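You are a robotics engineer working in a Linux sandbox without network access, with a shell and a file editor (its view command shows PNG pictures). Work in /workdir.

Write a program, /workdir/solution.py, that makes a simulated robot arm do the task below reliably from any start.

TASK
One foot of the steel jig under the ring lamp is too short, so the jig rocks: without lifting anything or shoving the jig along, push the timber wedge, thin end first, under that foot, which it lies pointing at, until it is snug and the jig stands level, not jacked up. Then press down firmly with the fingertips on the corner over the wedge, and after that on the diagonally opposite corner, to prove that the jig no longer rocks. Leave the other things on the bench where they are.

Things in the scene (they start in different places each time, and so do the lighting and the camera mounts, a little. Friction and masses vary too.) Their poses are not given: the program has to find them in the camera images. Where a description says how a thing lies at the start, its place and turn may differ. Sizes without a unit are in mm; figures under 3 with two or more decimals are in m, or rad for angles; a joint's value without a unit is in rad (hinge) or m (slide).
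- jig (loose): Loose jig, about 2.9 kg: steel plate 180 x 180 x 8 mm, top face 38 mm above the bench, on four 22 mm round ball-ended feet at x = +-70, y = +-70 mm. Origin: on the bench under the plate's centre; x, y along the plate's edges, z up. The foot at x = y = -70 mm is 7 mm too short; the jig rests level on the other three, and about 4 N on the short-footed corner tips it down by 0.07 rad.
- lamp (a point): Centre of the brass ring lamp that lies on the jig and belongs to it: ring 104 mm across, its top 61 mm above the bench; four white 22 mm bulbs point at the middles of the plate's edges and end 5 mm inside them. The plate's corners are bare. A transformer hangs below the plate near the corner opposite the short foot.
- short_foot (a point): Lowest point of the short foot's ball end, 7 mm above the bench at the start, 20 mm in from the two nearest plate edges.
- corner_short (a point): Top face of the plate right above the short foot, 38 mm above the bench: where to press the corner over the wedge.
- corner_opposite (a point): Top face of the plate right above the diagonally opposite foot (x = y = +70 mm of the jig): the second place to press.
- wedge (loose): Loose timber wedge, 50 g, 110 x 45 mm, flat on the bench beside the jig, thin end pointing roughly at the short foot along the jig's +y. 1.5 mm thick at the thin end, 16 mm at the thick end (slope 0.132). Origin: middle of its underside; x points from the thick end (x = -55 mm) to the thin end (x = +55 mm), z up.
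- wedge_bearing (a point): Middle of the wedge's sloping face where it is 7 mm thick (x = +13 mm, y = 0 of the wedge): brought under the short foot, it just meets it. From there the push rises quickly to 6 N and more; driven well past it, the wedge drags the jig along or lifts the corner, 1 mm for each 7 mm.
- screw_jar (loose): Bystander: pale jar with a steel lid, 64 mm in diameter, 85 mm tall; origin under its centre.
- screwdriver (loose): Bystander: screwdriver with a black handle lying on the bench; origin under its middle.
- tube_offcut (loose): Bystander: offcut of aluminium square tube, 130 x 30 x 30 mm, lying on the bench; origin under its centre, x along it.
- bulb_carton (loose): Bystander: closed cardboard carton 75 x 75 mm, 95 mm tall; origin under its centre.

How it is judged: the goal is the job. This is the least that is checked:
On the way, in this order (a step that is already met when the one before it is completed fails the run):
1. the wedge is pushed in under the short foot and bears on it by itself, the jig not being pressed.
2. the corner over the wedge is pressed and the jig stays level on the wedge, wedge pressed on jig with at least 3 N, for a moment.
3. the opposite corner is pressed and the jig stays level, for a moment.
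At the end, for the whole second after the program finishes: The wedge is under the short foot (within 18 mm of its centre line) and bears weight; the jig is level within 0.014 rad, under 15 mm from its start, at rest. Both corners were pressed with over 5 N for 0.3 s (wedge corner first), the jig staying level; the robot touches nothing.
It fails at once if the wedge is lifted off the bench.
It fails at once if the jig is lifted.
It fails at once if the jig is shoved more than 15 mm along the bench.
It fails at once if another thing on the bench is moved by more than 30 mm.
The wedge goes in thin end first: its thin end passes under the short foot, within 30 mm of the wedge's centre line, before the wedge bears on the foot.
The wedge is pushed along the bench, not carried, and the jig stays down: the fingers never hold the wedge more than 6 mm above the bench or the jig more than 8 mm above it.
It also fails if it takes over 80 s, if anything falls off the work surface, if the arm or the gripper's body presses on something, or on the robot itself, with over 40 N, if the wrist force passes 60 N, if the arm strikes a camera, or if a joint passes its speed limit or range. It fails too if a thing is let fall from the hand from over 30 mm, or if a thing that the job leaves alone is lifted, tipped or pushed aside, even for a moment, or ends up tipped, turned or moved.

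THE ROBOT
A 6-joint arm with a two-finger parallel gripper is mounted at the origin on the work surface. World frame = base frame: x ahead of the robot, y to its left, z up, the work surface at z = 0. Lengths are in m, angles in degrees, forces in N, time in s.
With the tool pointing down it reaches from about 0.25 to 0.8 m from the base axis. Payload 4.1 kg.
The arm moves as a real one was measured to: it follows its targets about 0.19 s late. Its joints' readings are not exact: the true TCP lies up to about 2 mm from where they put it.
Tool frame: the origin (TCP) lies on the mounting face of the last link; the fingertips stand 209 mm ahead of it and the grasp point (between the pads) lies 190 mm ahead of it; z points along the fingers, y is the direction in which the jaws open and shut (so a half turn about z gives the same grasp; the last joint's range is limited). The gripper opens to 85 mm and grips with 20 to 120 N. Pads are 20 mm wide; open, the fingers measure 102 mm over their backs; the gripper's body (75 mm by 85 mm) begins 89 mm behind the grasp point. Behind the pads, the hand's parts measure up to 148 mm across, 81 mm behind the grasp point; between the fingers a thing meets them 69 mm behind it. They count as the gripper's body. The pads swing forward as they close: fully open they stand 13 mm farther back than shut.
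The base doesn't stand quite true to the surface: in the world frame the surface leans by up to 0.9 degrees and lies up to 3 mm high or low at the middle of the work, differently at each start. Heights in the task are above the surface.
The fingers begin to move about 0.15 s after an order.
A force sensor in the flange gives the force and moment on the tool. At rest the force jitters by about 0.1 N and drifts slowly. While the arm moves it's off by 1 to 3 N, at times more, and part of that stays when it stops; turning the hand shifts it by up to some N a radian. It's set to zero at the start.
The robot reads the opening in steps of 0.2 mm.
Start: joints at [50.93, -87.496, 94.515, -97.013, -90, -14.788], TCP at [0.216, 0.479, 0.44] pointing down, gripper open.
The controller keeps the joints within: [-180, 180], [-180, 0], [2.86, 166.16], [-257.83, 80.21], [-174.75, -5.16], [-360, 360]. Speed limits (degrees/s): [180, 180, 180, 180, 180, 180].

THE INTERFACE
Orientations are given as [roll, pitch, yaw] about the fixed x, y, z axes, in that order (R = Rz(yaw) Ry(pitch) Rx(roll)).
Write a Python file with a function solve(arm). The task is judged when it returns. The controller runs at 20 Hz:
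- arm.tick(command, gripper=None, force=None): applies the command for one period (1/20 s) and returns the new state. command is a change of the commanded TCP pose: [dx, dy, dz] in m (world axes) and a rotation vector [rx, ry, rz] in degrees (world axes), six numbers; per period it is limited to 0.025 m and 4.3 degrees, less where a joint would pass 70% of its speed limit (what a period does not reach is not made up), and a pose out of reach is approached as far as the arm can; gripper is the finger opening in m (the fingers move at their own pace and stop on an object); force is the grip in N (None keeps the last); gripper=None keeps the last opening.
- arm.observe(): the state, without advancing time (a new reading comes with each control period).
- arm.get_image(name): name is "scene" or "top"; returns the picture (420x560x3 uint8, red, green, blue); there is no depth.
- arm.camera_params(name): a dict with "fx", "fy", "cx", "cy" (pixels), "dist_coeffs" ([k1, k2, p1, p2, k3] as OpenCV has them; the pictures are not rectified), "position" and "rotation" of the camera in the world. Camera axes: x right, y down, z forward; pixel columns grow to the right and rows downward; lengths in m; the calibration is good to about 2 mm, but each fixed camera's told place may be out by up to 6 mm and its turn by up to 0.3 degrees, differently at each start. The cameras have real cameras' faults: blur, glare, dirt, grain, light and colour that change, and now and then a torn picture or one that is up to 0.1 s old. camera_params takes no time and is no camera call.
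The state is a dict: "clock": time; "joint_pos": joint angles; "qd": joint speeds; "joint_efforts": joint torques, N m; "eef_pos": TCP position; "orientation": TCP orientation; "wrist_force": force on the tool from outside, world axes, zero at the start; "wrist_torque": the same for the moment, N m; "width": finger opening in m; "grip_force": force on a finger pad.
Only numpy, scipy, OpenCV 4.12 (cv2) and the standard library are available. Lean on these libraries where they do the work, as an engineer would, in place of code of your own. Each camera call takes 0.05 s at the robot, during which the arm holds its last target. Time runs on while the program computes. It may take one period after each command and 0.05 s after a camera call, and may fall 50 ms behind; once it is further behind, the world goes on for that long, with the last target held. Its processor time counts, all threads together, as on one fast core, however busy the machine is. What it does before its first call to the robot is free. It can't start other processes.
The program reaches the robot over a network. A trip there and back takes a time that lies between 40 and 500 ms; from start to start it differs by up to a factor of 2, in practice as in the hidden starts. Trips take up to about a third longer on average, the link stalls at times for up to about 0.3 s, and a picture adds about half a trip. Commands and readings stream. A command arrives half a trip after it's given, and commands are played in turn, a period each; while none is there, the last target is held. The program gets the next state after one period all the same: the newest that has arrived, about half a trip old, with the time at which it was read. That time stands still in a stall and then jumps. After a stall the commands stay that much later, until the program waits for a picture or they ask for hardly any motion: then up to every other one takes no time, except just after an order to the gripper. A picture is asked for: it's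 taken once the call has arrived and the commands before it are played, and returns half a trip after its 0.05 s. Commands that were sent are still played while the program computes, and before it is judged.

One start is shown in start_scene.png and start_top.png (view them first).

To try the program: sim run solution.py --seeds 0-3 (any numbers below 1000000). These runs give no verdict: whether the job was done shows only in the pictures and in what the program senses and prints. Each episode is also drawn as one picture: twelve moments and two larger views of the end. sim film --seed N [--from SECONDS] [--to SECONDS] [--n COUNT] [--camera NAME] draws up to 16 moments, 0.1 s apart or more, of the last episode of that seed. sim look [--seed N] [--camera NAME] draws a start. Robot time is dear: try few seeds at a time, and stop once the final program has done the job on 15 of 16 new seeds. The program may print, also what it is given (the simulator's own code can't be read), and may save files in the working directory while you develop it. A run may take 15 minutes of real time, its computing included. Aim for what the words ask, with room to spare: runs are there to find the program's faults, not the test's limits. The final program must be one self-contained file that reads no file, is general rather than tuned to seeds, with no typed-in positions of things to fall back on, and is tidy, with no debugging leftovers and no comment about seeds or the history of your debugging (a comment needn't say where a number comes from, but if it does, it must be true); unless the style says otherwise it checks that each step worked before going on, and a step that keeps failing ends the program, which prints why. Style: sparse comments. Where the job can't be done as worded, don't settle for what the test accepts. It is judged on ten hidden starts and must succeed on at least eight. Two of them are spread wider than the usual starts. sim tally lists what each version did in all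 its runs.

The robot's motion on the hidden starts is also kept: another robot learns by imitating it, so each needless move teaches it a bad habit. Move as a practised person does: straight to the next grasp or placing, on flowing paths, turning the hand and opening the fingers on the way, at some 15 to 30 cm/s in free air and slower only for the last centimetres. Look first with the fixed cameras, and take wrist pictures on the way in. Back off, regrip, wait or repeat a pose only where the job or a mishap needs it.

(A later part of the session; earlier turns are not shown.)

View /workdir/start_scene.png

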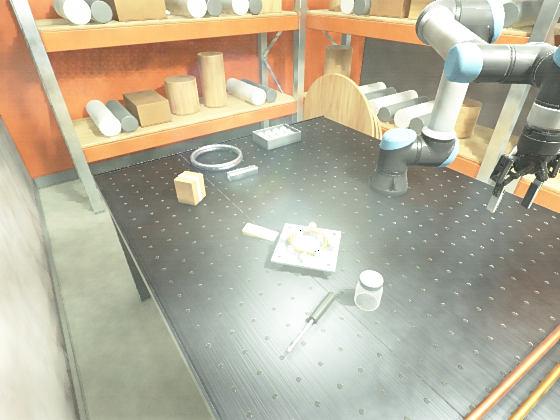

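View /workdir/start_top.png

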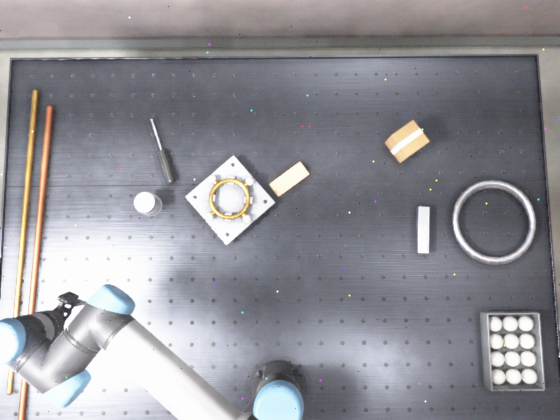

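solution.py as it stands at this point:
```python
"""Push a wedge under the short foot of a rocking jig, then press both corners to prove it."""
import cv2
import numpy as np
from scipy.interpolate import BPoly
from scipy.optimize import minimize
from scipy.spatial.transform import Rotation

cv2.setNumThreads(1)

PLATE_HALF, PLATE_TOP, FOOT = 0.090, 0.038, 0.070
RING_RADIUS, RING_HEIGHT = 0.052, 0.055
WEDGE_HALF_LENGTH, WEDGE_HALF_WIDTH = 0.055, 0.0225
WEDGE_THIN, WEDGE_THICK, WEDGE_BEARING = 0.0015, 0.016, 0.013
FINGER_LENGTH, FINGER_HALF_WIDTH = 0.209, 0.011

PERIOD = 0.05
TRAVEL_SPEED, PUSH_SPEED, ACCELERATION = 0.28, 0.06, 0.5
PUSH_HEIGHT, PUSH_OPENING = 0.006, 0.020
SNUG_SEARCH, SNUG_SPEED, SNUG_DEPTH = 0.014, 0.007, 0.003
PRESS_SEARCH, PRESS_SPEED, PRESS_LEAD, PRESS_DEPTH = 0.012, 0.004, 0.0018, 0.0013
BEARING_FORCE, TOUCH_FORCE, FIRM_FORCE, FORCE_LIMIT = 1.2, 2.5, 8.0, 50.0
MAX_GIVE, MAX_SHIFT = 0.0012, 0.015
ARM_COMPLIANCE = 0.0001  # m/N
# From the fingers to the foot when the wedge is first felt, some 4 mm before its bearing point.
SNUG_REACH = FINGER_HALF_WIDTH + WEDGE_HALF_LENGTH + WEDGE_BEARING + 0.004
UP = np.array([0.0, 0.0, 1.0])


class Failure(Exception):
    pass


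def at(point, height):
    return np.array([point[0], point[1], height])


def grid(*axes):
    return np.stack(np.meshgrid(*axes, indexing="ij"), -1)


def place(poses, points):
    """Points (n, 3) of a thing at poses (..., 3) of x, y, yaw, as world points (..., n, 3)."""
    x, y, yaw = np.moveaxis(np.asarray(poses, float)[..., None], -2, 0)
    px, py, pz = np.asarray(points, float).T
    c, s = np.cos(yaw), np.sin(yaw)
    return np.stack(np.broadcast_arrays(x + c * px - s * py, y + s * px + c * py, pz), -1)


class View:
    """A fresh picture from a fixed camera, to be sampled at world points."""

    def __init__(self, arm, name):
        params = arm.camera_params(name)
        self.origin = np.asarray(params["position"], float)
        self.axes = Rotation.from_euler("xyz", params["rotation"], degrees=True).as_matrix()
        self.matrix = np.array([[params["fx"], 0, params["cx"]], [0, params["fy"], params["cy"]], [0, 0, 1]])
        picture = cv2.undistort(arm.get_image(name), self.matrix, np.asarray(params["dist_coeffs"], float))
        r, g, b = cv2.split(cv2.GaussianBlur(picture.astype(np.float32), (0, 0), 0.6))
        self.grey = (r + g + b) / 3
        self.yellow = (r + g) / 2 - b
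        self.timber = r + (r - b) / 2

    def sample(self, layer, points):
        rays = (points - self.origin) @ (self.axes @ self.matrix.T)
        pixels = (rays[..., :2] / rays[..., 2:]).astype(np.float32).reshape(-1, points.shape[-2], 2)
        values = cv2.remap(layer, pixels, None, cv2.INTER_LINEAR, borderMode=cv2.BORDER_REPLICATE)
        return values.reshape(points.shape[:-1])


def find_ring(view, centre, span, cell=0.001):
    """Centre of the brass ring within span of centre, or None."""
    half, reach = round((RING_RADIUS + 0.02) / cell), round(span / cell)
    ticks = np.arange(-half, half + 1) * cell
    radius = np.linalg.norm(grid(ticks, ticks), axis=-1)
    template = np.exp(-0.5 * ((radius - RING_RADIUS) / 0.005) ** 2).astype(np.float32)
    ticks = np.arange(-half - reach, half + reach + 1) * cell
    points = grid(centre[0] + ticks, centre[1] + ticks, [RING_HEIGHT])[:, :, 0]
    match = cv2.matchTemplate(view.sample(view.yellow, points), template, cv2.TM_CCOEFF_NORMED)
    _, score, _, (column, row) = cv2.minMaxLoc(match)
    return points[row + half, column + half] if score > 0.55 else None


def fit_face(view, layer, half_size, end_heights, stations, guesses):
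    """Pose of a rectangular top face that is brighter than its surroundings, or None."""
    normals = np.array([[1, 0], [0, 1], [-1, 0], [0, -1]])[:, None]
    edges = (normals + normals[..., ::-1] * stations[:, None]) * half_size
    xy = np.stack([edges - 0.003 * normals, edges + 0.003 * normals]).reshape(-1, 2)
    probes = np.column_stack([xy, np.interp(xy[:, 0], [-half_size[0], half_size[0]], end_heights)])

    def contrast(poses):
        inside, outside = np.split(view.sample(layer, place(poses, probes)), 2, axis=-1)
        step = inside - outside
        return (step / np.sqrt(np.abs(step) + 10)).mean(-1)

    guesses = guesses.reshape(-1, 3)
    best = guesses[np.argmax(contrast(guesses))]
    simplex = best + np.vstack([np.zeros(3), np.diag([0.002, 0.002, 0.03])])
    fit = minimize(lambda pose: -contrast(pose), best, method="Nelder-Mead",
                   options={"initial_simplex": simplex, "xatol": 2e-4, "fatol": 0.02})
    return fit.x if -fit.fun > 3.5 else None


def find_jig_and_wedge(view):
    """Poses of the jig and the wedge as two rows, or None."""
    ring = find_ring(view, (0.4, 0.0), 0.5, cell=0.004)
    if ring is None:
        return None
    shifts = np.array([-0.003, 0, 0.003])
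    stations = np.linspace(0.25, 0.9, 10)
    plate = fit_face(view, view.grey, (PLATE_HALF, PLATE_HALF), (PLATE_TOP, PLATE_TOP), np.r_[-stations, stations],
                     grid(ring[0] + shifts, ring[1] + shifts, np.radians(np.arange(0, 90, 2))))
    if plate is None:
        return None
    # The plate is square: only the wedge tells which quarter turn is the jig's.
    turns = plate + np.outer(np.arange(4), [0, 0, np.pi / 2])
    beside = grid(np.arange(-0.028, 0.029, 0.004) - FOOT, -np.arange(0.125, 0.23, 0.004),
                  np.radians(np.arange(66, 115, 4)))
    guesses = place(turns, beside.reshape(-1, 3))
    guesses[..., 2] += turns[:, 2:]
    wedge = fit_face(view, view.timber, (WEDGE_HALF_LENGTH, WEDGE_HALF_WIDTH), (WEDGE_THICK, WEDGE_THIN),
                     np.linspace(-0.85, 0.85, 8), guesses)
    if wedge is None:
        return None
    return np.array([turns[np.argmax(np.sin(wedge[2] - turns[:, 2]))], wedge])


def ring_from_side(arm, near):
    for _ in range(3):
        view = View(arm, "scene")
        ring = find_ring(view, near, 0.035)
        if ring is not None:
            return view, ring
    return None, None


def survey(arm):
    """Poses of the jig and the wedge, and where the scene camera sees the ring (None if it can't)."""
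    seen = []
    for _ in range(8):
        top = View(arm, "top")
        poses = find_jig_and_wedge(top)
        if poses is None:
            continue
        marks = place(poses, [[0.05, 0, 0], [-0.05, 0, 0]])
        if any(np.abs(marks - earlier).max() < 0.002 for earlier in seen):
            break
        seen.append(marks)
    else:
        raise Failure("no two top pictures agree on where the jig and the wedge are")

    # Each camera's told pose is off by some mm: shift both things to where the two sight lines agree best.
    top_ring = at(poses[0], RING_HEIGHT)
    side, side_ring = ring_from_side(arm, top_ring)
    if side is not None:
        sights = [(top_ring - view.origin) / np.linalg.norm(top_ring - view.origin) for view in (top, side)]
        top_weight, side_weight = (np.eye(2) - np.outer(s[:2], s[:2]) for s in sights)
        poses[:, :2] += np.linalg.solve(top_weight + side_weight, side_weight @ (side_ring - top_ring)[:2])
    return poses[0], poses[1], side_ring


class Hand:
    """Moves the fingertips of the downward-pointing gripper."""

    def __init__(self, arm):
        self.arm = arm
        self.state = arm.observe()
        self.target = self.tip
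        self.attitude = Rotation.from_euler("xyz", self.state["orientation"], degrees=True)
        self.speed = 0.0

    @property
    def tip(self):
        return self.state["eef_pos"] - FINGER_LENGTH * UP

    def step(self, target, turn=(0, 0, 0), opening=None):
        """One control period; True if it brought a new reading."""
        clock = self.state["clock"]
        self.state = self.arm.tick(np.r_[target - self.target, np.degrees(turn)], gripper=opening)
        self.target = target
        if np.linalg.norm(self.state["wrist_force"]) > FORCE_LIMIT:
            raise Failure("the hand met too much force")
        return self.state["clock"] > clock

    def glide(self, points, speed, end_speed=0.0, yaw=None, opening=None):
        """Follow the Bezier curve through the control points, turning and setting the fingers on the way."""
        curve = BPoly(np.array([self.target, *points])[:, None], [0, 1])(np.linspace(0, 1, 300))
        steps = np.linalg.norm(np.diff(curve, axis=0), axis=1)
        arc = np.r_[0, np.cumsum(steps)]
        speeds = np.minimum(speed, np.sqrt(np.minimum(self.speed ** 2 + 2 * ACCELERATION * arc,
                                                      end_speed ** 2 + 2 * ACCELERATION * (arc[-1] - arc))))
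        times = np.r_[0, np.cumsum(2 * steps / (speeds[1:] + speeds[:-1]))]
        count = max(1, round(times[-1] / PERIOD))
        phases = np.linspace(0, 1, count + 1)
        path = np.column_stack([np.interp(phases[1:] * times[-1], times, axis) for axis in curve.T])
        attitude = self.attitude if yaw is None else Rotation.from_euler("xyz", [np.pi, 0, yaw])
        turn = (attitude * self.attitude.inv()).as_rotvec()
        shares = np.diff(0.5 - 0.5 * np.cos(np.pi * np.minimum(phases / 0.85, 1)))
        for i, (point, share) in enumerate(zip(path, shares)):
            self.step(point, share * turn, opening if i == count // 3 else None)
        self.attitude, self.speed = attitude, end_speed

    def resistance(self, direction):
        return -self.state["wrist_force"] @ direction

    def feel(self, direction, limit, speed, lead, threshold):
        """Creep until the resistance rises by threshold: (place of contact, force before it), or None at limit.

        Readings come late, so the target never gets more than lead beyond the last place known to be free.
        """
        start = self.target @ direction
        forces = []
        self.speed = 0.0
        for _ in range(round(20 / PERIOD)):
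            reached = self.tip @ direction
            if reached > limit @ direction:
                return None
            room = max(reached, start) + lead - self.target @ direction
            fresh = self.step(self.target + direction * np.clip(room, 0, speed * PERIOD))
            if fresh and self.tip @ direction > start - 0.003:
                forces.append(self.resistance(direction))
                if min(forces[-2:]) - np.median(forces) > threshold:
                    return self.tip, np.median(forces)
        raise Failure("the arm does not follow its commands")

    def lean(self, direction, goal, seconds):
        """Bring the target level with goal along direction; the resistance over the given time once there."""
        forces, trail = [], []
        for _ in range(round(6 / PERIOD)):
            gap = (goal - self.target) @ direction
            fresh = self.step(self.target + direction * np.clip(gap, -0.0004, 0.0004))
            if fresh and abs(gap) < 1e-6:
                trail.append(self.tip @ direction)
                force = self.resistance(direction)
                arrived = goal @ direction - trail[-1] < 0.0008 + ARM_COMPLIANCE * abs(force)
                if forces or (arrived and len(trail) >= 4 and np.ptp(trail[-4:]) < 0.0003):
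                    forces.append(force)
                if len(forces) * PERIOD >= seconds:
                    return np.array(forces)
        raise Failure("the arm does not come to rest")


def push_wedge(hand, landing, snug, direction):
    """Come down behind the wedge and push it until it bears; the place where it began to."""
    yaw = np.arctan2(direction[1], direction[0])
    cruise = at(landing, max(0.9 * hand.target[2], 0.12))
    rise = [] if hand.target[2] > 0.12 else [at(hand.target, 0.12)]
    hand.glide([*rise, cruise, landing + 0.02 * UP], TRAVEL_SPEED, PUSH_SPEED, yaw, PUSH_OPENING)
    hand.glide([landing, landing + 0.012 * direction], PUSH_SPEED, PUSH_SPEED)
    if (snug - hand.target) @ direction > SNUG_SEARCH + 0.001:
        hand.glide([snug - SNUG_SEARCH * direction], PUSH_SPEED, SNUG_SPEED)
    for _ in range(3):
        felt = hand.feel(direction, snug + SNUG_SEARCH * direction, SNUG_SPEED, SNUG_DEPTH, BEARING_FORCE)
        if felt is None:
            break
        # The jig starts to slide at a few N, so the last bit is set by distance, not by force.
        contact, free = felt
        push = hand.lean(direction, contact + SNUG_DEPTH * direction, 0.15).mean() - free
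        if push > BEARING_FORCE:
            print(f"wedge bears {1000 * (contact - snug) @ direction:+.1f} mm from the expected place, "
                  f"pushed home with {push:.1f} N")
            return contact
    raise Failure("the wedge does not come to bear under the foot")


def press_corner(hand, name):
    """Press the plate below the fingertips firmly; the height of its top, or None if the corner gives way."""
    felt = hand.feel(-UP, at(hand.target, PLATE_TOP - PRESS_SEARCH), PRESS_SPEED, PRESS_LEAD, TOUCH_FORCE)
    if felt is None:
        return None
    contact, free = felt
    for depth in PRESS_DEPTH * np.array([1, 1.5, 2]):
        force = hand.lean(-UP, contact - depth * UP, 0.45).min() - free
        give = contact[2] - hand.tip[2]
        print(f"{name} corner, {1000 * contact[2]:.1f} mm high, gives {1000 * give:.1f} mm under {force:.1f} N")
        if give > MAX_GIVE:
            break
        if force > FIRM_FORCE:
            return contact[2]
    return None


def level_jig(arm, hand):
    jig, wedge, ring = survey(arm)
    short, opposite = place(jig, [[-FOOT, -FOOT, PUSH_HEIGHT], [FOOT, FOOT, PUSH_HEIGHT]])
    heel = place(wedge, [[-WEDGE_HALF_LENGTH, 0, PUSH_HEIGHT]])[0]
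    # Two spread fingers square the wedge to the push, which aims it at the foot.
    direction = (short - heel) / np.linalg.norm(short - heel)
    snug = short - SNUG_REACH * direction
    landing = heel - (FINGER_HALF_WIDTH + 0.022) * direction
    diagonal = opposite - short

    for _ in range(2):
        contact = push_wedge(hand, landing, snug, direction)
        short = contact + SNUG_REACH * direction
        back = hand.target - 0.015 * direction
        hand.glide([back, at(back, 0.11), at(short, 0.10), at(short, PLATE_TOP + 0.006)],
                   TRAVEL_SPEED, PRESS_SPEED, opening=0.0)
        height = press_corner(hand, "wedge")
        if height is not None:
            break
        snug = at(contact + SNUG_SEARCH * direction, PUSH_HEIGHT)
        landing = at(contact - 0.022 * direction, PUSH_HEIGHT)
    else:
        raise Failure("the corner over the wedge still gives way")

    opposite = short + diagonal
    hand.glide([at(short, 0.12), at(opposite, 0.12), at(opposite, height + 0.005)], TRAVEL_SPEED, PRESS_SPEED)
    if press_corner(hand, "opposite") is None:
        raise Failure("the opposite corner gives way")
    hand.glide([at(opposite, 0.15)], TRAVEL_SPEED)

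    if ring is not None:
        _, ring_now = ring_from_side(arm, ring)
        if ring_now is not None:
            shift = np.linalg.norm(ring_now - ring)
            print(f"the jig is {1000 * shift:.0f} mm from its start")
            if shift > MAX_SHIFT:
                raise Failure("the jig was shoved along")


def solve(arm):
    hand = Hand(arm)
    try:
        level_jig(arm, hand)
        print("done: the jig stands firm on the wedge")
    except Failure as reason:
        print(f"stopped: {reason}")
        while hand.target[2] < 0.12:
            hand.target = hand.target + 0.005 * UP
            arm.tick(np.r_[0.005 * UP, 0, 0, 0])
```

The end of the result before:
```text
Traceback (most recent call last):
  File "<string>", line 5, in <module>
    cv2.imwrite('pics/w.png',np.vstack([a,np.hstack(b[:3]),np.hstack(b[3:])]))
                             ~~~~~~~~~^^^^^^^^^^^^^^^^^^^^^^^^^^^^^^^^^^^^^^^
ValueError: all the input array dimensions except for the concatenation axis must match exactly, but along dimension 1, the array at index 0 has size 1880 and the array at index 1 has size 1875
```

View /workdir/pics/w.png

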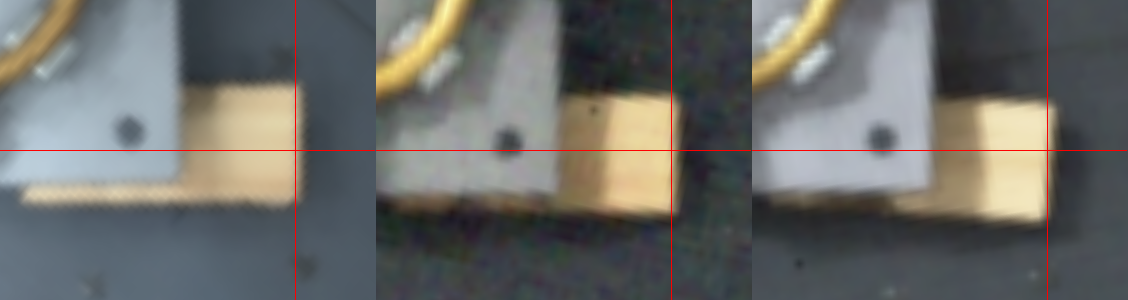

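```bash
cd /workdir; python3 -c "
import cv2,numpy as np
a=np.hstack([cv2.imread('data/w%d.png'%k) for k in (531,449,654,619,609)])[:,:1875]
b=[cv2.resize(cv2.imread('looks/top_%d.png'%k)[90:310,200:520],(625,430)) for k in (156,152,120,178,139,106)]
cv2.imwrite('pics/w.png',np.vstack([a,np.hstack(b[:3]),np.hstack(b[3:])]))"
```

View /workdir/pics/w.png

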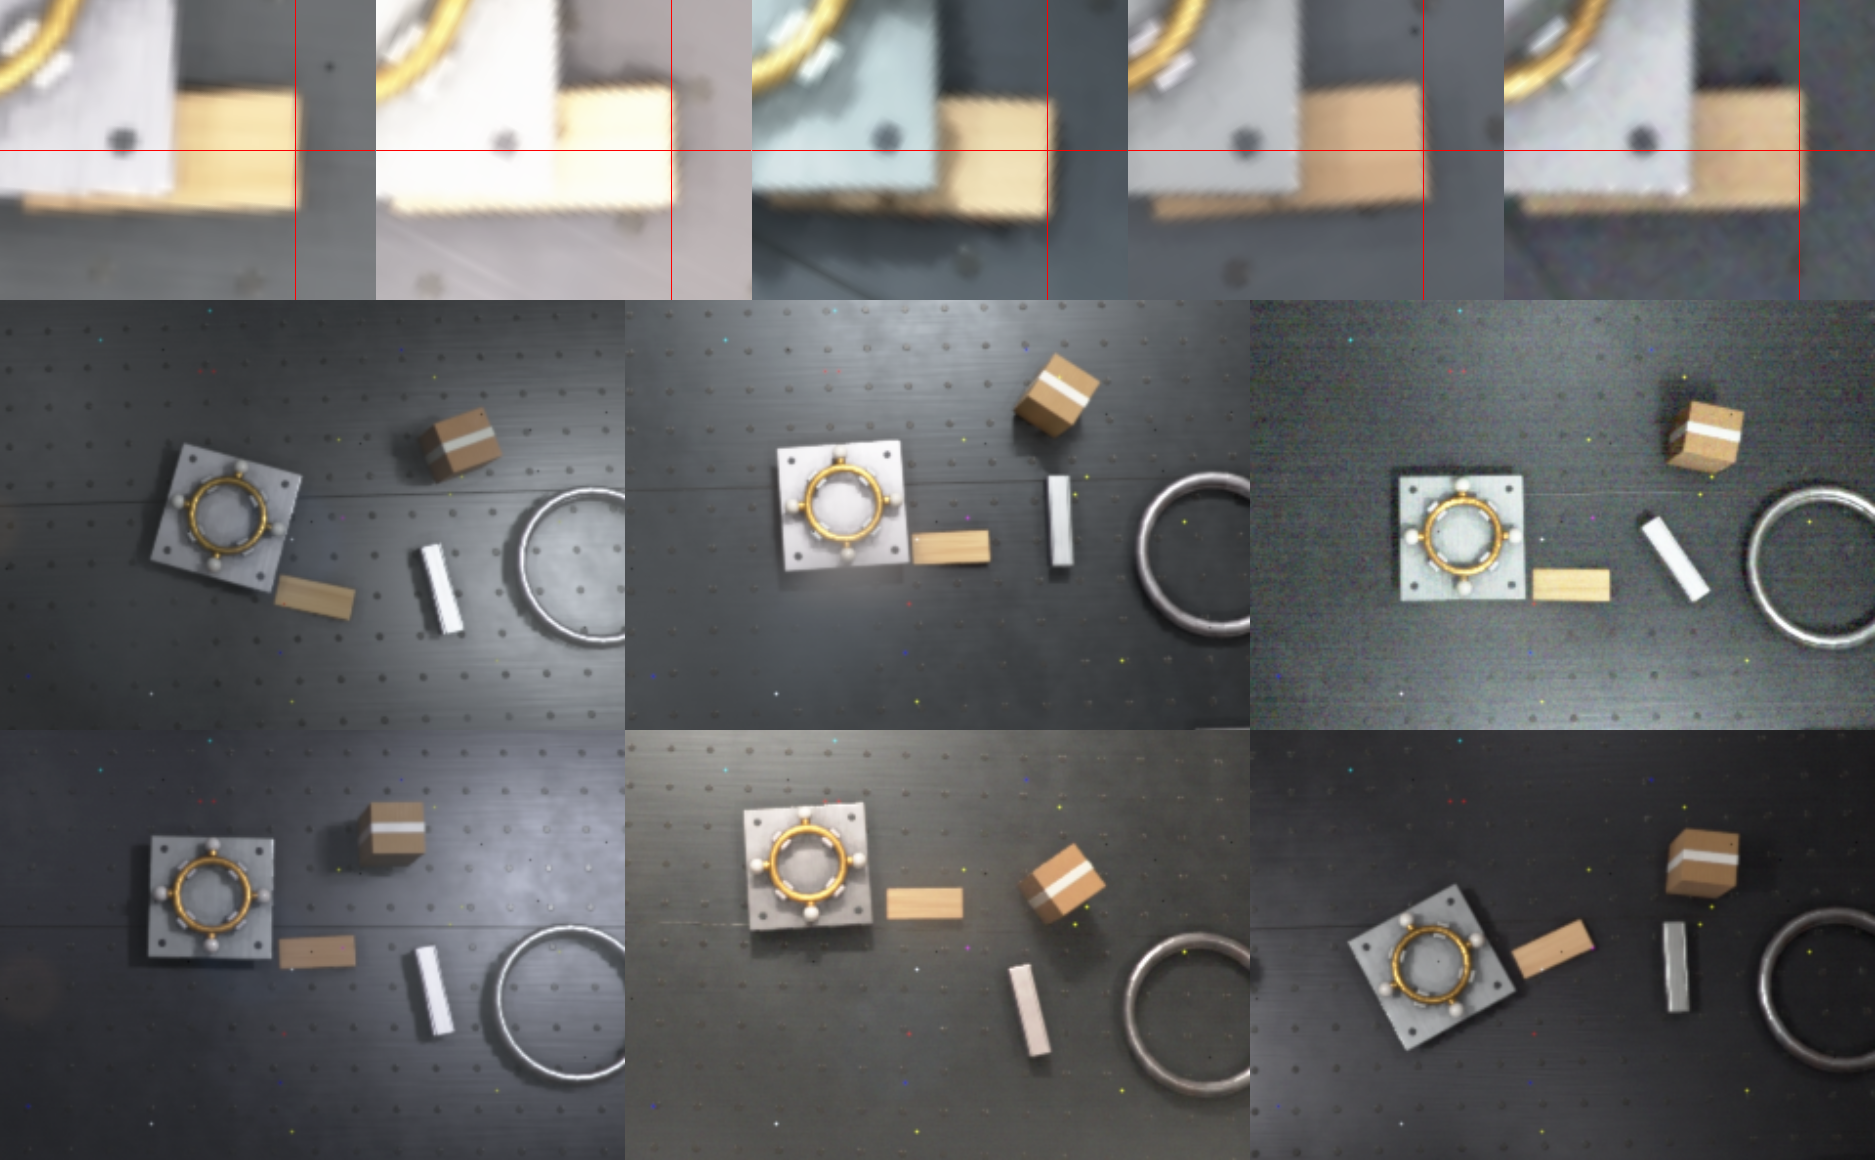

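```bash
cd /workdir; sim run solution.py --seeds 1000-1007
```

```text
seed 1000: ran (20.96 s, 0.07 s of it while the program computed)
  peaks (forces smoothed over 0.04 s; joint_speed as a share of its limit): {'wrist_N': 22.83, 'joint_speed': 0.27}
  printed:
    wedge bears +3.0 mm from the expected place, pushed home with 2.9 N
    wedge corner, 33.5 mm high, gives 0.3 mm under 19.3 N
    opposite corner, 34.5 mm high, gives 0.3 mm under 11.8 N
    the jig is 1 mm from its start
    done: the jig stands firm on the wedge
seed 1001: ran (23.13 s, 0.07 s of it while the program computed)
  peaks (forces smoothed over 0.04 s; joint_speed as a share of its limit): {'wrist_N': 21.44, 'joint_speed': 0.31}
  printed:
    wedge bears +5.5 mm from the expected place, pushed home with 3.5 N
    wedge corner, 34.6 mm high, gives 0.3 mm under 18.5 N
    opposite corner, 34.7 mm high, gives 0.2 mm under 14.7 N
    the jig is 0 mm from its start
    done: the jig stands firm on the wedge
seed 1002: ran (22.5 s, 0.08 s of it while the program computed)
  peaks (forces smoothed over 0.04 s; joint_speed as a share of its limit): {'wrist_N': 28.52, 'joint_speed': 0.35}
  printed:
    wedge bears +7.4 mm from the expected place, pushed home with 2.9 N
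    wedge corner, 38.6 mm high, gives 0.4 mm under 23.3 N
    opposite corner, 37.4 mm high, gives 0.3 mm under 17.8 N
    the jig is 1 mm from its start
    done: the jig stands firm on the wedge
seed 1003: ran (20.78 s, 0.06 s of it while the program computed)
  peaks (forces smoothed over 0.04 s; joint_speed as a share of its limit): {'wrist_N': 22.05, 'joint_speed': 0.34}
  printed:
    wedge bears +1.3 mm from the expected place, pushed home with 4.2 N
    wedge corner, 36.9 mm high, gives 0.4 mm under 17.7 N
    opposite corner, 38.0 mm high, gives 0.3 mm under 15.9 N
    the jig is 0 mm from its start
    done: the jig stands firm on the wedge
seed 1004: ran (20.31 s)
  peaks (forces smoothed over 0.04 s; joint_speed as a share of its limit): {'wrist_N': 20.31, 'joint_speed': 0.32}
  printed:
    wedge bears +7.9 mm from the expected place, pushed home with 3.4 N
    wedge corner, 36.3 mm high, gives 0.2 mm under 17.5 N
    opposite corner, 39.0 mm high, gives 0.2 mm under 12.7 N
    the jig is 0 mm from its start
    done: the jig stands firm on the wedge
seed 1005: ran (21.82 s, 0.08 s of it while the program computed)
  peaks (forces smoothed over 0.04 s; joint_speed as a share of its limit): {'wrist_N': 24.54, 'joint_speed': 0.39}
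  printed:
    wedge bears +9.2 mm from the expected place, pushed home with 3.4 N
    wedge corner, 35.7 mm high, gives 0.4 mm under 22.1 N
    opposite corner, 37.5 mm high, gives 0.3 mm under 17.5 N
    the jig is 0 mm from its start
    done: the jig stands firm on the wedge
seed 1006: ran (19.67 s, 0.05 s of it while the program computed)
  peaks (forces smoothed over 0.04 s; joint_speed as a share of its limit): {'wrist_N': 20.49, 'joint_speed': 0.3}
  printed:
    wedge bears +3.2 mm from the expected place, pushed home with 3.5 N
    wedge corner, 38.2 mm high, gives 0.3 mm under 18.1 N
    opposite corner, 41.6 mm high, gives 0.3 mm under 11.7 N
    the jig is 0 mm from its start
    done: the jig stands firm on the wedge
seed 1007: ran (20.38 s, 0.16 s of it while the program computed)
  peaks (forces smoothed over 0.04 s; joint_speed as a share of its limit): {'wrist_N': 27.97, 'joint_speed': 0.29}
  printed:
    wedge bears +6.2 mm from the expected place, pushed home with 4.4 N
    wedge corner, 34.9 mm high, gives 0.4 mm under 24.0 N
    opposite corner, 36.5 mm high, gives 0.2 mm under 14.5 N
    the jig is 1 mm from its start
    done: the jig stands firm on the wedge
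seed 1000 drawn, picture: /workdir/pics/film_29_1000.png
seed 1001 drawn, picture: /workdir/pics/film_29_1001.png
seed 1002 drawn, picture: /workdir/pics/film_29_1002.png
seed 1003 drawn, picture: /workdir/pics/film_29_1003.png
seed 1004 drawn, picture: /workdir/pics/film_29_1004.png
seed 1005 drawn, picture: /workdir/pics/film_29_1005.png
seed 1006 drawn, picture: /workdir/pics/film_29_1006.png
seed 1007 drawn, picture: /workdir/pics/film_29_1007.png
8 run
```

```bash
cd /workdir; python3 - <<'E'
s=open('solution.py').read()
a="# From the fingers to the foot when the wedge is first felt, some 4 mm before its bearing point.\nSNUG_REACH = FINGER_HALF_WIDTH + WEDGE_HALF_LENGTH + WEDGE_BEARING + 0.004\n"
assert a in s
s=s.replace(a,"SNUG_REACH = FINGER_HALF_WIDTH + WEDGE_HALF_LENGTH + WEDGE_BEARING  # fingers to foot, wedge home\n")
s=s.replace("SNUG_DEPTH = 0.014,","SNUG_DEPTH = 0.015,")
open('solution.py','w').write(s)
E
sim run solution.py --seeds 2000-2007 | grep -v drawn
```

View /workdir/pics/film_29_1005.png

```text
seed 2000: ran (20.24 s, 0.07 s of it while the program computed)
  peaks (forces smoothed over 0.04 s; joint_speed as a share of its limit): {'wrist_N': 21.42, 'joint_speed': 0.3}
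  printed:
    wedge bears -1.7 mm from the expected place, pushed home with 3.6 N
    wedge corner, 39.3 mm high, gives 0.3 mm under 18.0 N
    opposite corner, 37.3 mm high, gives 0.2 mm under 12.4 N
    the jig is 0 mm from its start
    done: the jig stands firm on the wedge
seed 2001: ran (23.66 s, 0.07 s of it while the program computed)
  peaks (forces smoothed over 0.04 s; joint_speed as a share of its limit): {'wrist_N': 20.72, 'joint_speed': 0.38}
  printed:
    wedge bears -1.3 mm from the expected place, pushed home with 3.9 N
    wedge corner, 34.8 mm high, gives 0.3 mm under 17.6 N
    opposite corner, 32.0 mm high, gives 0.2 mm under 16.8 N
    the jig is 0 mm from its start
    done: the jig stands firm on the wedge
seed 2002: ran (18.77 s, 0.07 s of it while the program computed)
  peaks (forces smoothed over 0.04 s; joint_speed as a share of its limit): {'wrist_N': 20.15, 'joint_speed': 0.3}
  printed:
    wedge bears -3.5 mm from the expected place, pushed home with 3.8 N
    wedge corner, 38.4 mm high, gives 0.3 mm under 18.4 N
    opposite corner, 37.9 mm high, gives 0.2 mm under 12.3 N
    the jig is 1 mm from its start
    done: the jig stands firm on the wedge
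seed 2003: ran (20.48 s, 0.07 s of it while the program computed)
  peaks (forces smoothed over 0.04 s; joint_speed as a share of its limit): {'wrist_N': 27.0, 'joint_speed': 0.32}
  printed:
    wedge bears -3.9 mm from the expected place, pushed home with 3.5 N
    wedge corner, 34.5 mm high, gives 0.3 mm under 23.3 N
    opposite corner, 35.1 mm high, gives 0.2 mm under 16.0 N
    the jig is 1 mm from its start
    done: the jig stands firm on the wedge
seed 2004: ran (20.55 s, 0.11 s of it while the program computed)
  peaks (forces smoothed over 0.04 s; joint_speed as a share of its limit): {'wrist_N': 16.68, 'joint_speed': 0.34}
  printed:
    wedge bears +0.5 mm from the expected place, pushed home with 3.4 N
    wedge corner, 38.7 mm high, gives 0.3 mm under 14.8 N
    opposite corner, 39.0 mm high, gives 0.2 mm under 13.7 N
    the jig is 0 mm from its start
    done: the jig stands firm on the wedge
seed 2005: ran (19.53 s, 0.05 s of it while the program computed)
  peaks (forces smoothed over 0.04 s; joint_speed as a share of its limit): {'wrist_N': 18.87, 'joint_speed': 0.36}
  printed:
    wedge bears -2.8 mm from the expected place, pushed home with 3.5 N
    wedge corner, 37.6 mm high, gives 0.2 mm under 15.9 N
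    opposite corner, 40.2 mm high, gives 0.2 mm under 13.4 N
    the jig is 0 mm from its start
    done: the jig stands firm on the wedge
seed 2006: ran (20.8 s, 0.1 s of it while the program computed)
  peaks (forces smoothed over 0.04 s; joint_speed as a share of its limit): {'wrist_N': 19.22, 'joint_speed': 0.31}
  printed:
    wedge bears +1.4 mm from the expected place, pushed home with 3.4 N
    wedge corner, 35.0 mm high, gives 0.3 mm under 17.3 N
    opposite corner, 35.4 mm high, gives 0.2 mm under 13.4 N
    the jig is 0 mm from its start
    done: the jig stands firm on the wedge
seed 2007: ran (19.1 s, 0.07 s of it while the program computed)
  peaks (forces smoothed over 0.04 s; joint_speed as a share of its limit): {'wrist_N': 22.47, 'joint_speed': 0.34}
  printed:
    wedge bears -1.1 mm from the expected place, pushed home with 2.9 N
    wedge corner, 36.9 mm high, gives 0.3 mm under 20.0 N
    opposite corner, 39.1 mm high, gives 0.3 mm under 14.6 N
    the jig is 1 mm from its start
    done: the jig stands firm on the wedge
8 run
```

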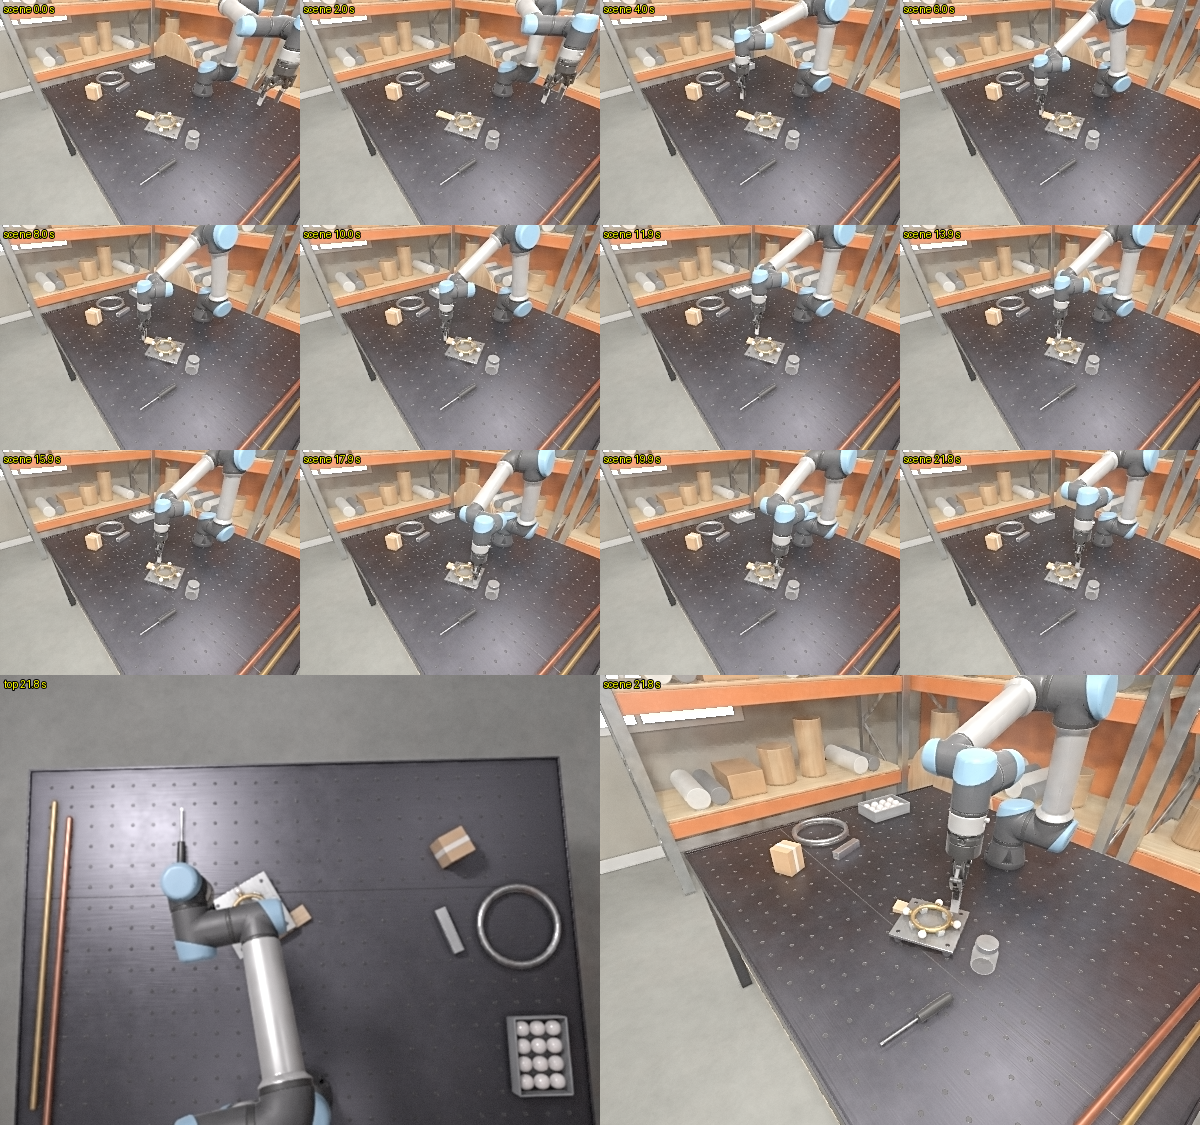

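```bash
cd /workdir; sim run solution.py --seeds 2008-2015 | grep -v drawn; sim tally; sed -n 1,25p solution.py
```

```text
seed 2008: ran (23.01 s, 0.07 s of it while the program computed)
  peaks (forces smoothed over 0.04 s; joint_speed as a share of its limit): {'wrist_N': 22.98, 'joint_speed': 0.29}
  printed:
    wedge bears +1.1 mm from the expected place, pushed home with 3.8 N
    wedge corner, 34.8 mm high, gives 0.3 mm under 16.8 N
    opposite corner, 34.3 mm high, gives 0.3 mm under 13.0 N
    the jig is 0 mm from its start
    done: the jig stands firm on the wedge
seed 2009: ran (19.61 s, 0.08 s of it while the program computed)
  peaks (forces smoothed over 0.04 s; joint_speed as a share of its limit): {'wrist_N': 28.47, 'joint_speed': 0.33}
  printed:
    wedge bears -4.0 mm from the expected place, pushed home with 4.4 N
    wedge corner, 38.9 mm high, gives 0.3 mm under 24.0 N
    opposite corner, 39.3 mm high, gives 0.2 mm under 15.0 N
    the jig is 0 mm from its start
    done: the jig stands firm on the wedge
seed 2010: ran (19.92 s, 0.08 s of it while the program computed)
  peaks (forces smoothed over 0.04 s; joint_speed as a share of its limit): {'wrist_N': 22.43, 'joint_speed': 0.3}
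  printed:
    wedge bears -3.5 mm from the expected place, pushed home with 3.6 N
    wedge corner, 34.3 mm high, gives 0.3 mm under 18.8 N
    opposite corner, 36.1 mm high, gives 0.2 mm under 12.0 N
    the jig is 1 mm from its start
    done: the jig stands firm on the wedge
seed 2011: ran (21.2 s, 0.09 s of it while the program computed)
  peaks (forces smoothed over 0.04 s; joint_speed as a share of its limit): {'wrist_N': 24.24, 'joint_speed': 0.33}
  printed:
    wedge bears +2.5 mm from the expected place, pushed home with 3.4 N
    wedge corner, 36.6 mm high, gives 0.4 mm under 21.3 N
    opposite corner, 36.9 mm high, gives 0.3 mm under 14.8 N
    the jig is 0 mm from its start
    done: the jig stands firm on the wedge
seed 2012: ran (20.24 s, 0.08 s of it while the program computed)
  peaks (forces smoothed over 0.04 s; joint_speed as a share of its limit): {'wrist_N': 21.86, 'joint_speed': 0.32}
  printed:
    wedge bears +0.1 mm from the expected place, pushed home with 3.5 N
    wedge corner, 37.1 mm high, gives 0.3 mm under 19.0 N
    opposite corner, 35.7 mm high, gives 0.2 mm under 14.2 N
    the jig is 0 mm from its start
    done: the jig stands firm on the wedge
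seed 2013: ran (20.83 s)
  peaks (forces smoothed over 0.04 s; joint_speed as a share of its limit): {'wrist_N': 20.64, 'joint_speed': 0.33}
  printed:
    wedge bears +5.7 mm from the expected place, pushed home with 3.1 N
    wedge corner, 39.5 mm high, gives 0.3 mm under 18.9 N
    opposite corner, 37.8 mm high, gives 0.3 mm under 13.2 N
    the jig is 1 mm from its start
    done: the jig stands firm on the wedge
seed 2014: ran (20.77 s, 0.07 s of it while the program computed)
  peaks (forces smoothed over 0.04 s; joint_speed as a share of its limit): {'wrist_N': 23.04, 'joint_speed': 0.35}
  printed:
    wedge bears +4.2 mm from the expected place, pushed home with 3.5 N
    wedge corner, 36.9 mm high, gives 0.4 mm under 19.4 N
    opposite corner, 39.9 mm high, gives 0.2 mm under 14.9 N
    the jig is 0 mm from its start
    done: the jig stands firm on the wedge
seed 2015: ran (22.03 s, 0.08 s of it while the program computed)
  peaks (forces smoothed over 0.04 s; joint_speed as a share of its limit): {'wrist_N': 18.81, 'joint_speed': 0.37}
  printed:
    wedge bears +0.7 mm from the expected place, pushed home with 3.3 N
    wedge corner, 35.8 mm high, gives 0.3 mm under 15.8 N
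    opposite corner, 32.9 mm high, gives 0.3 mm under 15.7 N
    the jig is 0 mm from its start
    done: the jig stands firm on the wedge
8 run
version 1, cap.py: 4 runs, on seeds 0-3; peak wrist force 0 N, highest fall 0 mm, largest shift of a thing to be left alone 0 mm
version 2, cap.py: 8 runs, on seeds 4-11; peak wrist force 0 N, highest fall 0 mm, largest shift of a thing to be left alone 0 mm
version 3, exp1.py: 1 runs, on seeds 2; peak wrist force 27 N, highest fall 0 mm, largest shift of a thing to be left alone 11 mm
version 4, dev.py: 3 runs, on seeds 1-3; peak wrist force 28 N, highest fall 0 mm, largest shift of a thing to be left alone 0 mm
version 5, dev.py: 4 runs, on seeds 119,163,168,179; peak wrist force 30 N, highest fall 0 mm, largest shift of a thing to be left alone 0 mm
version 6, devf.py: 1 runs, on seeds 176; peak wrist force 19 N, highest fall 0 mm, largest shift of a thing to be left alone 0 mm
version 7, solution.py: 8 runs, on seeds 1000-1007; peak wrist force 28 N, highest fall 0 mm, largest shift of a thing to be left alone 1 mm
version 8, solution.py as it stands: 16 runs, on seeds 2000-2015; peak wrist force 28 N, highest fall 0 mm, largest shift of a thing to be left alone 4 mm
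"""Push a wedge under the short foot of a rocking jig, then press both corners to prove it."""
import cv2
import numpy as np
from scipy.interpolate import BPoly
from scipy.optimize import minimize
from scipy.spatial.transform import Rotation

cv2.setNumThreads(1)

PLATE_HALF, PLATE_TOP, FOOT = 0.090, 0.038, 0.070
RING_RADIUS, RING_HEIGHT = 0.052, 0.055
WEDGE_HALF_LENGTH, WEDGE_HALF_WIDTH = 0.055, 0.0225
WEDGE_THIN, WEDGE_THICK, WEDGE_BEARING = 0.0015, 0.016, 0.013
FINGER_LENGTH, FINGER_HALF_WIDTH = 0.209, 0.011

PERIOD = 0.05
TRAVEL_SPEED, PUSH_SPEED, ACCELERATION = 0.28, 0.06, 0.5
PUSH_HEIGHT, PUSH_OPENING = 0.006, 0.020
SNUG_SEARCH, SNUG_SPEED, SNUG_DEPTH = 0.015, 0.007, 0.003
PRESS_SEARCH, PRESS_SPEED, PRESS_LEAD, PRESS_DEPTH = 0.012, 0.004, 0.0018, 0.0013
BEARING_FORCE, TOUCH_FORCE, FIRM_FORCE, FORCE_LIMIT = 1.2, 2.5, 8.0, 50.0
MAX_GIVE, MAX_SHIFT = 0.0012, 0.015
ARM_COMPLIANCE = 0.0001  # m/N
SNUG_REACH = FINGER_HALF_WIDTH + WEDGE_HALF_LENGTH + WEDGE_BEARING  # fingers to foot, wedge home
UP = np.array([0.0, 0.0, 1.0])
```

```bash
cd /workdir; mkdir -p ff; for s in $(seq 2000 2015); do o=$(sim film --seed $s --n 2 --camera top); f=$(echo "$o" | grep -o '/workdir/pics/[^ ]*png'); cp $f ff/$s.png; done; echo $o; python3 -c "
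import cv2;print(cv2.imread('ff/2000.png').shape)"
```

View /workdir/ff/2000.png

```text
picture: /workdir/pics/part_15_2015.png
(450, 1200, 3)
```

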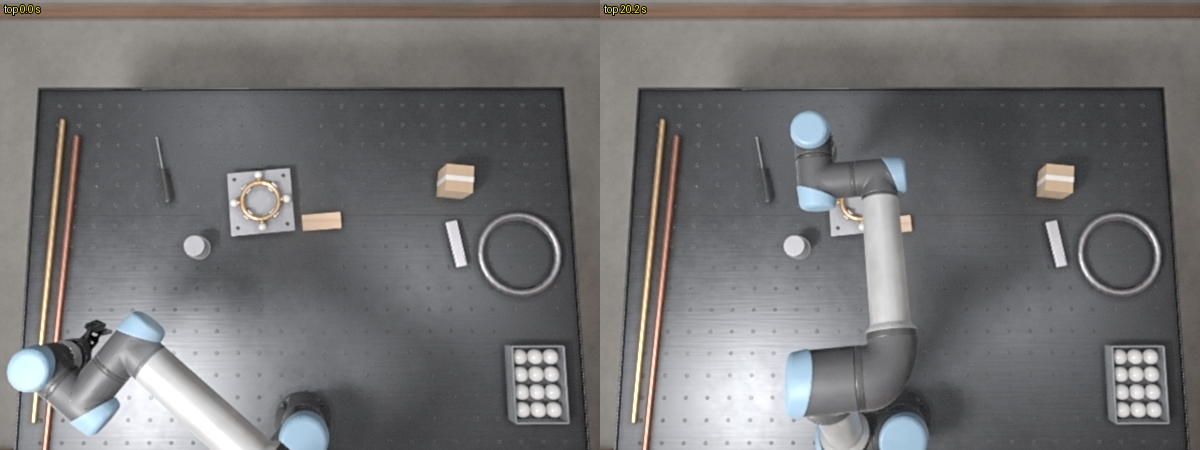

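```bash
cd /workdir; python3 -c "
import cv2,numpy as np
o=[]
for s in range(2000,2016):
    im=cv2.imread('ff/%d.png'%s).astype(int); d=np.clip(128+3*(im[:,600:]-im[:,:600]),0,255).astype('u1')[80:330,90:540].copy()
    cv2.putText(d,str(s),(5,15),0,.5,(0,0,255)); o.append(d)
cv2.imwrite('pics/d.png',np.vstack([np.hstack(o[i:i+4]) for i in range(0,16,4)]))"
```

View /workdir/pics/d.png

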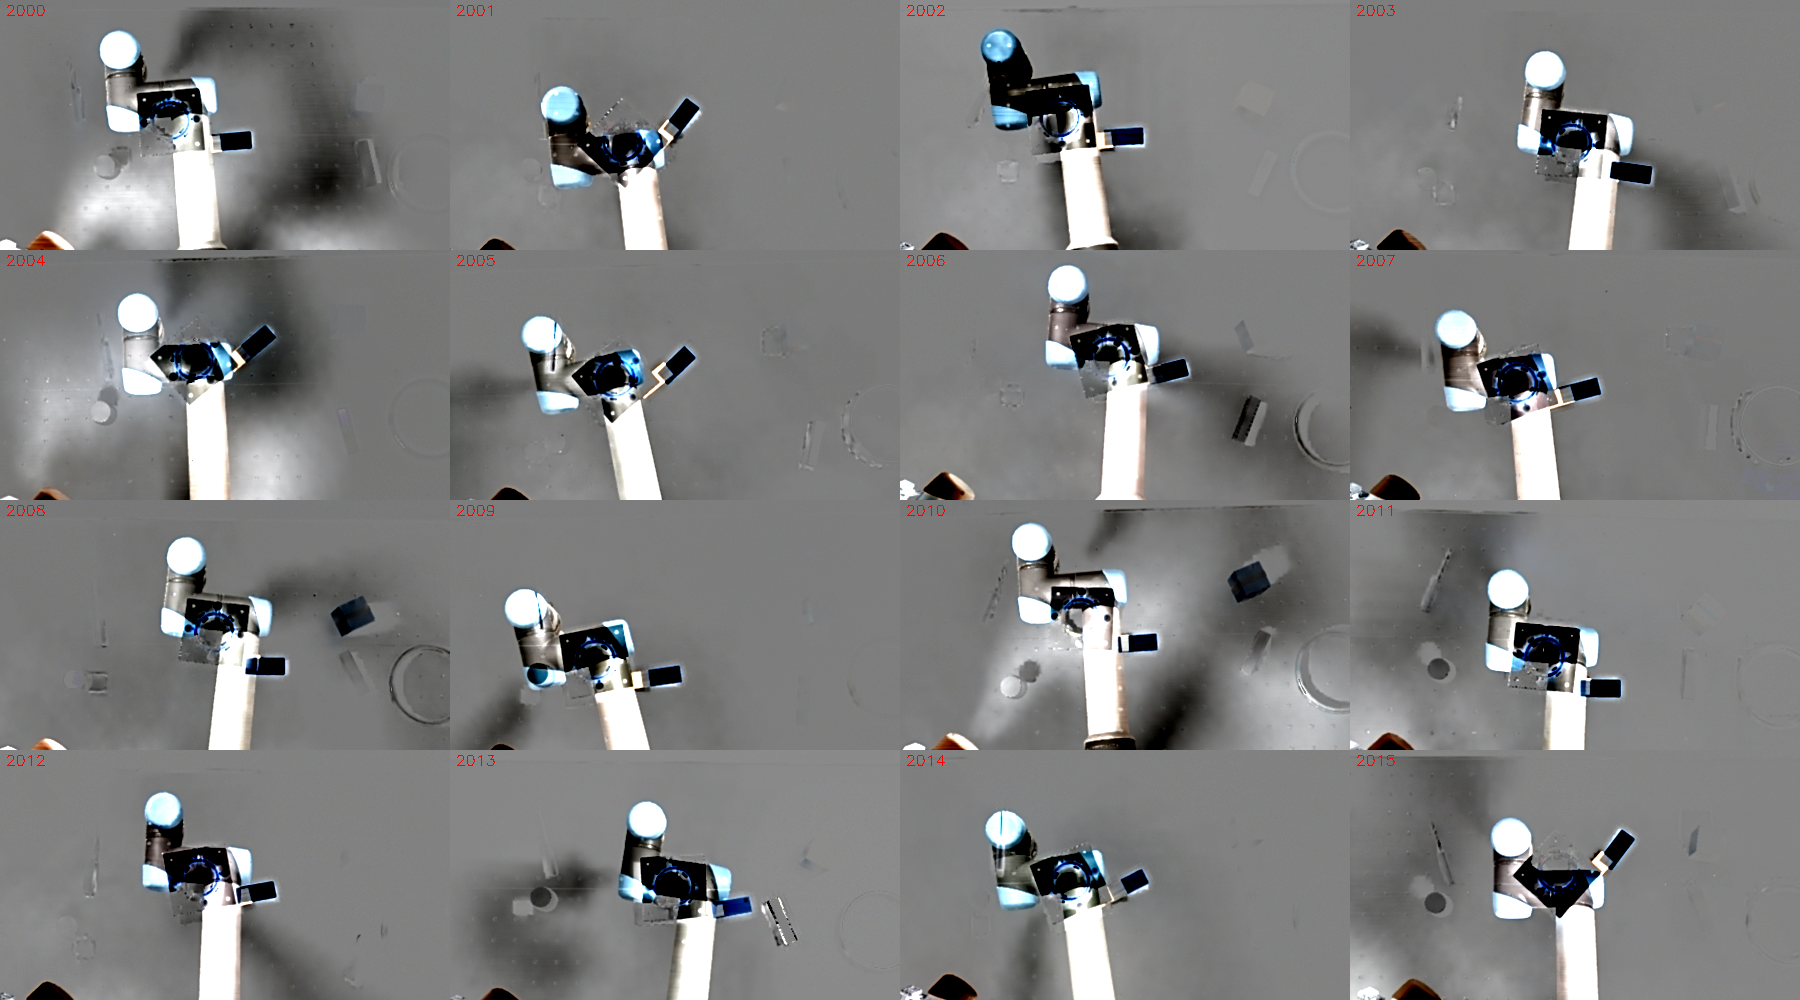

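```bash
cd /workdir; python3 -c "
import cv2,numpy as np
im=cv2.imread('ff/2013.png'); cv2.imwrite('pics/d.png',np.hstack([cv2.resize(im[170:310,x+260:x+470],None,fx=4,fy=4,interpolation=cv2.INTER_CUBIC) for x in (0,600)]))"; f=$(sim film --seed 2013 --from 4.6 --to 6.4 --n 9 --camera scene| grep -o '/workdir/pics/[^ ]*png'); cp $f pics/e.png
```

View /workdir/pics/d.png

View /workdir/pics/e.png

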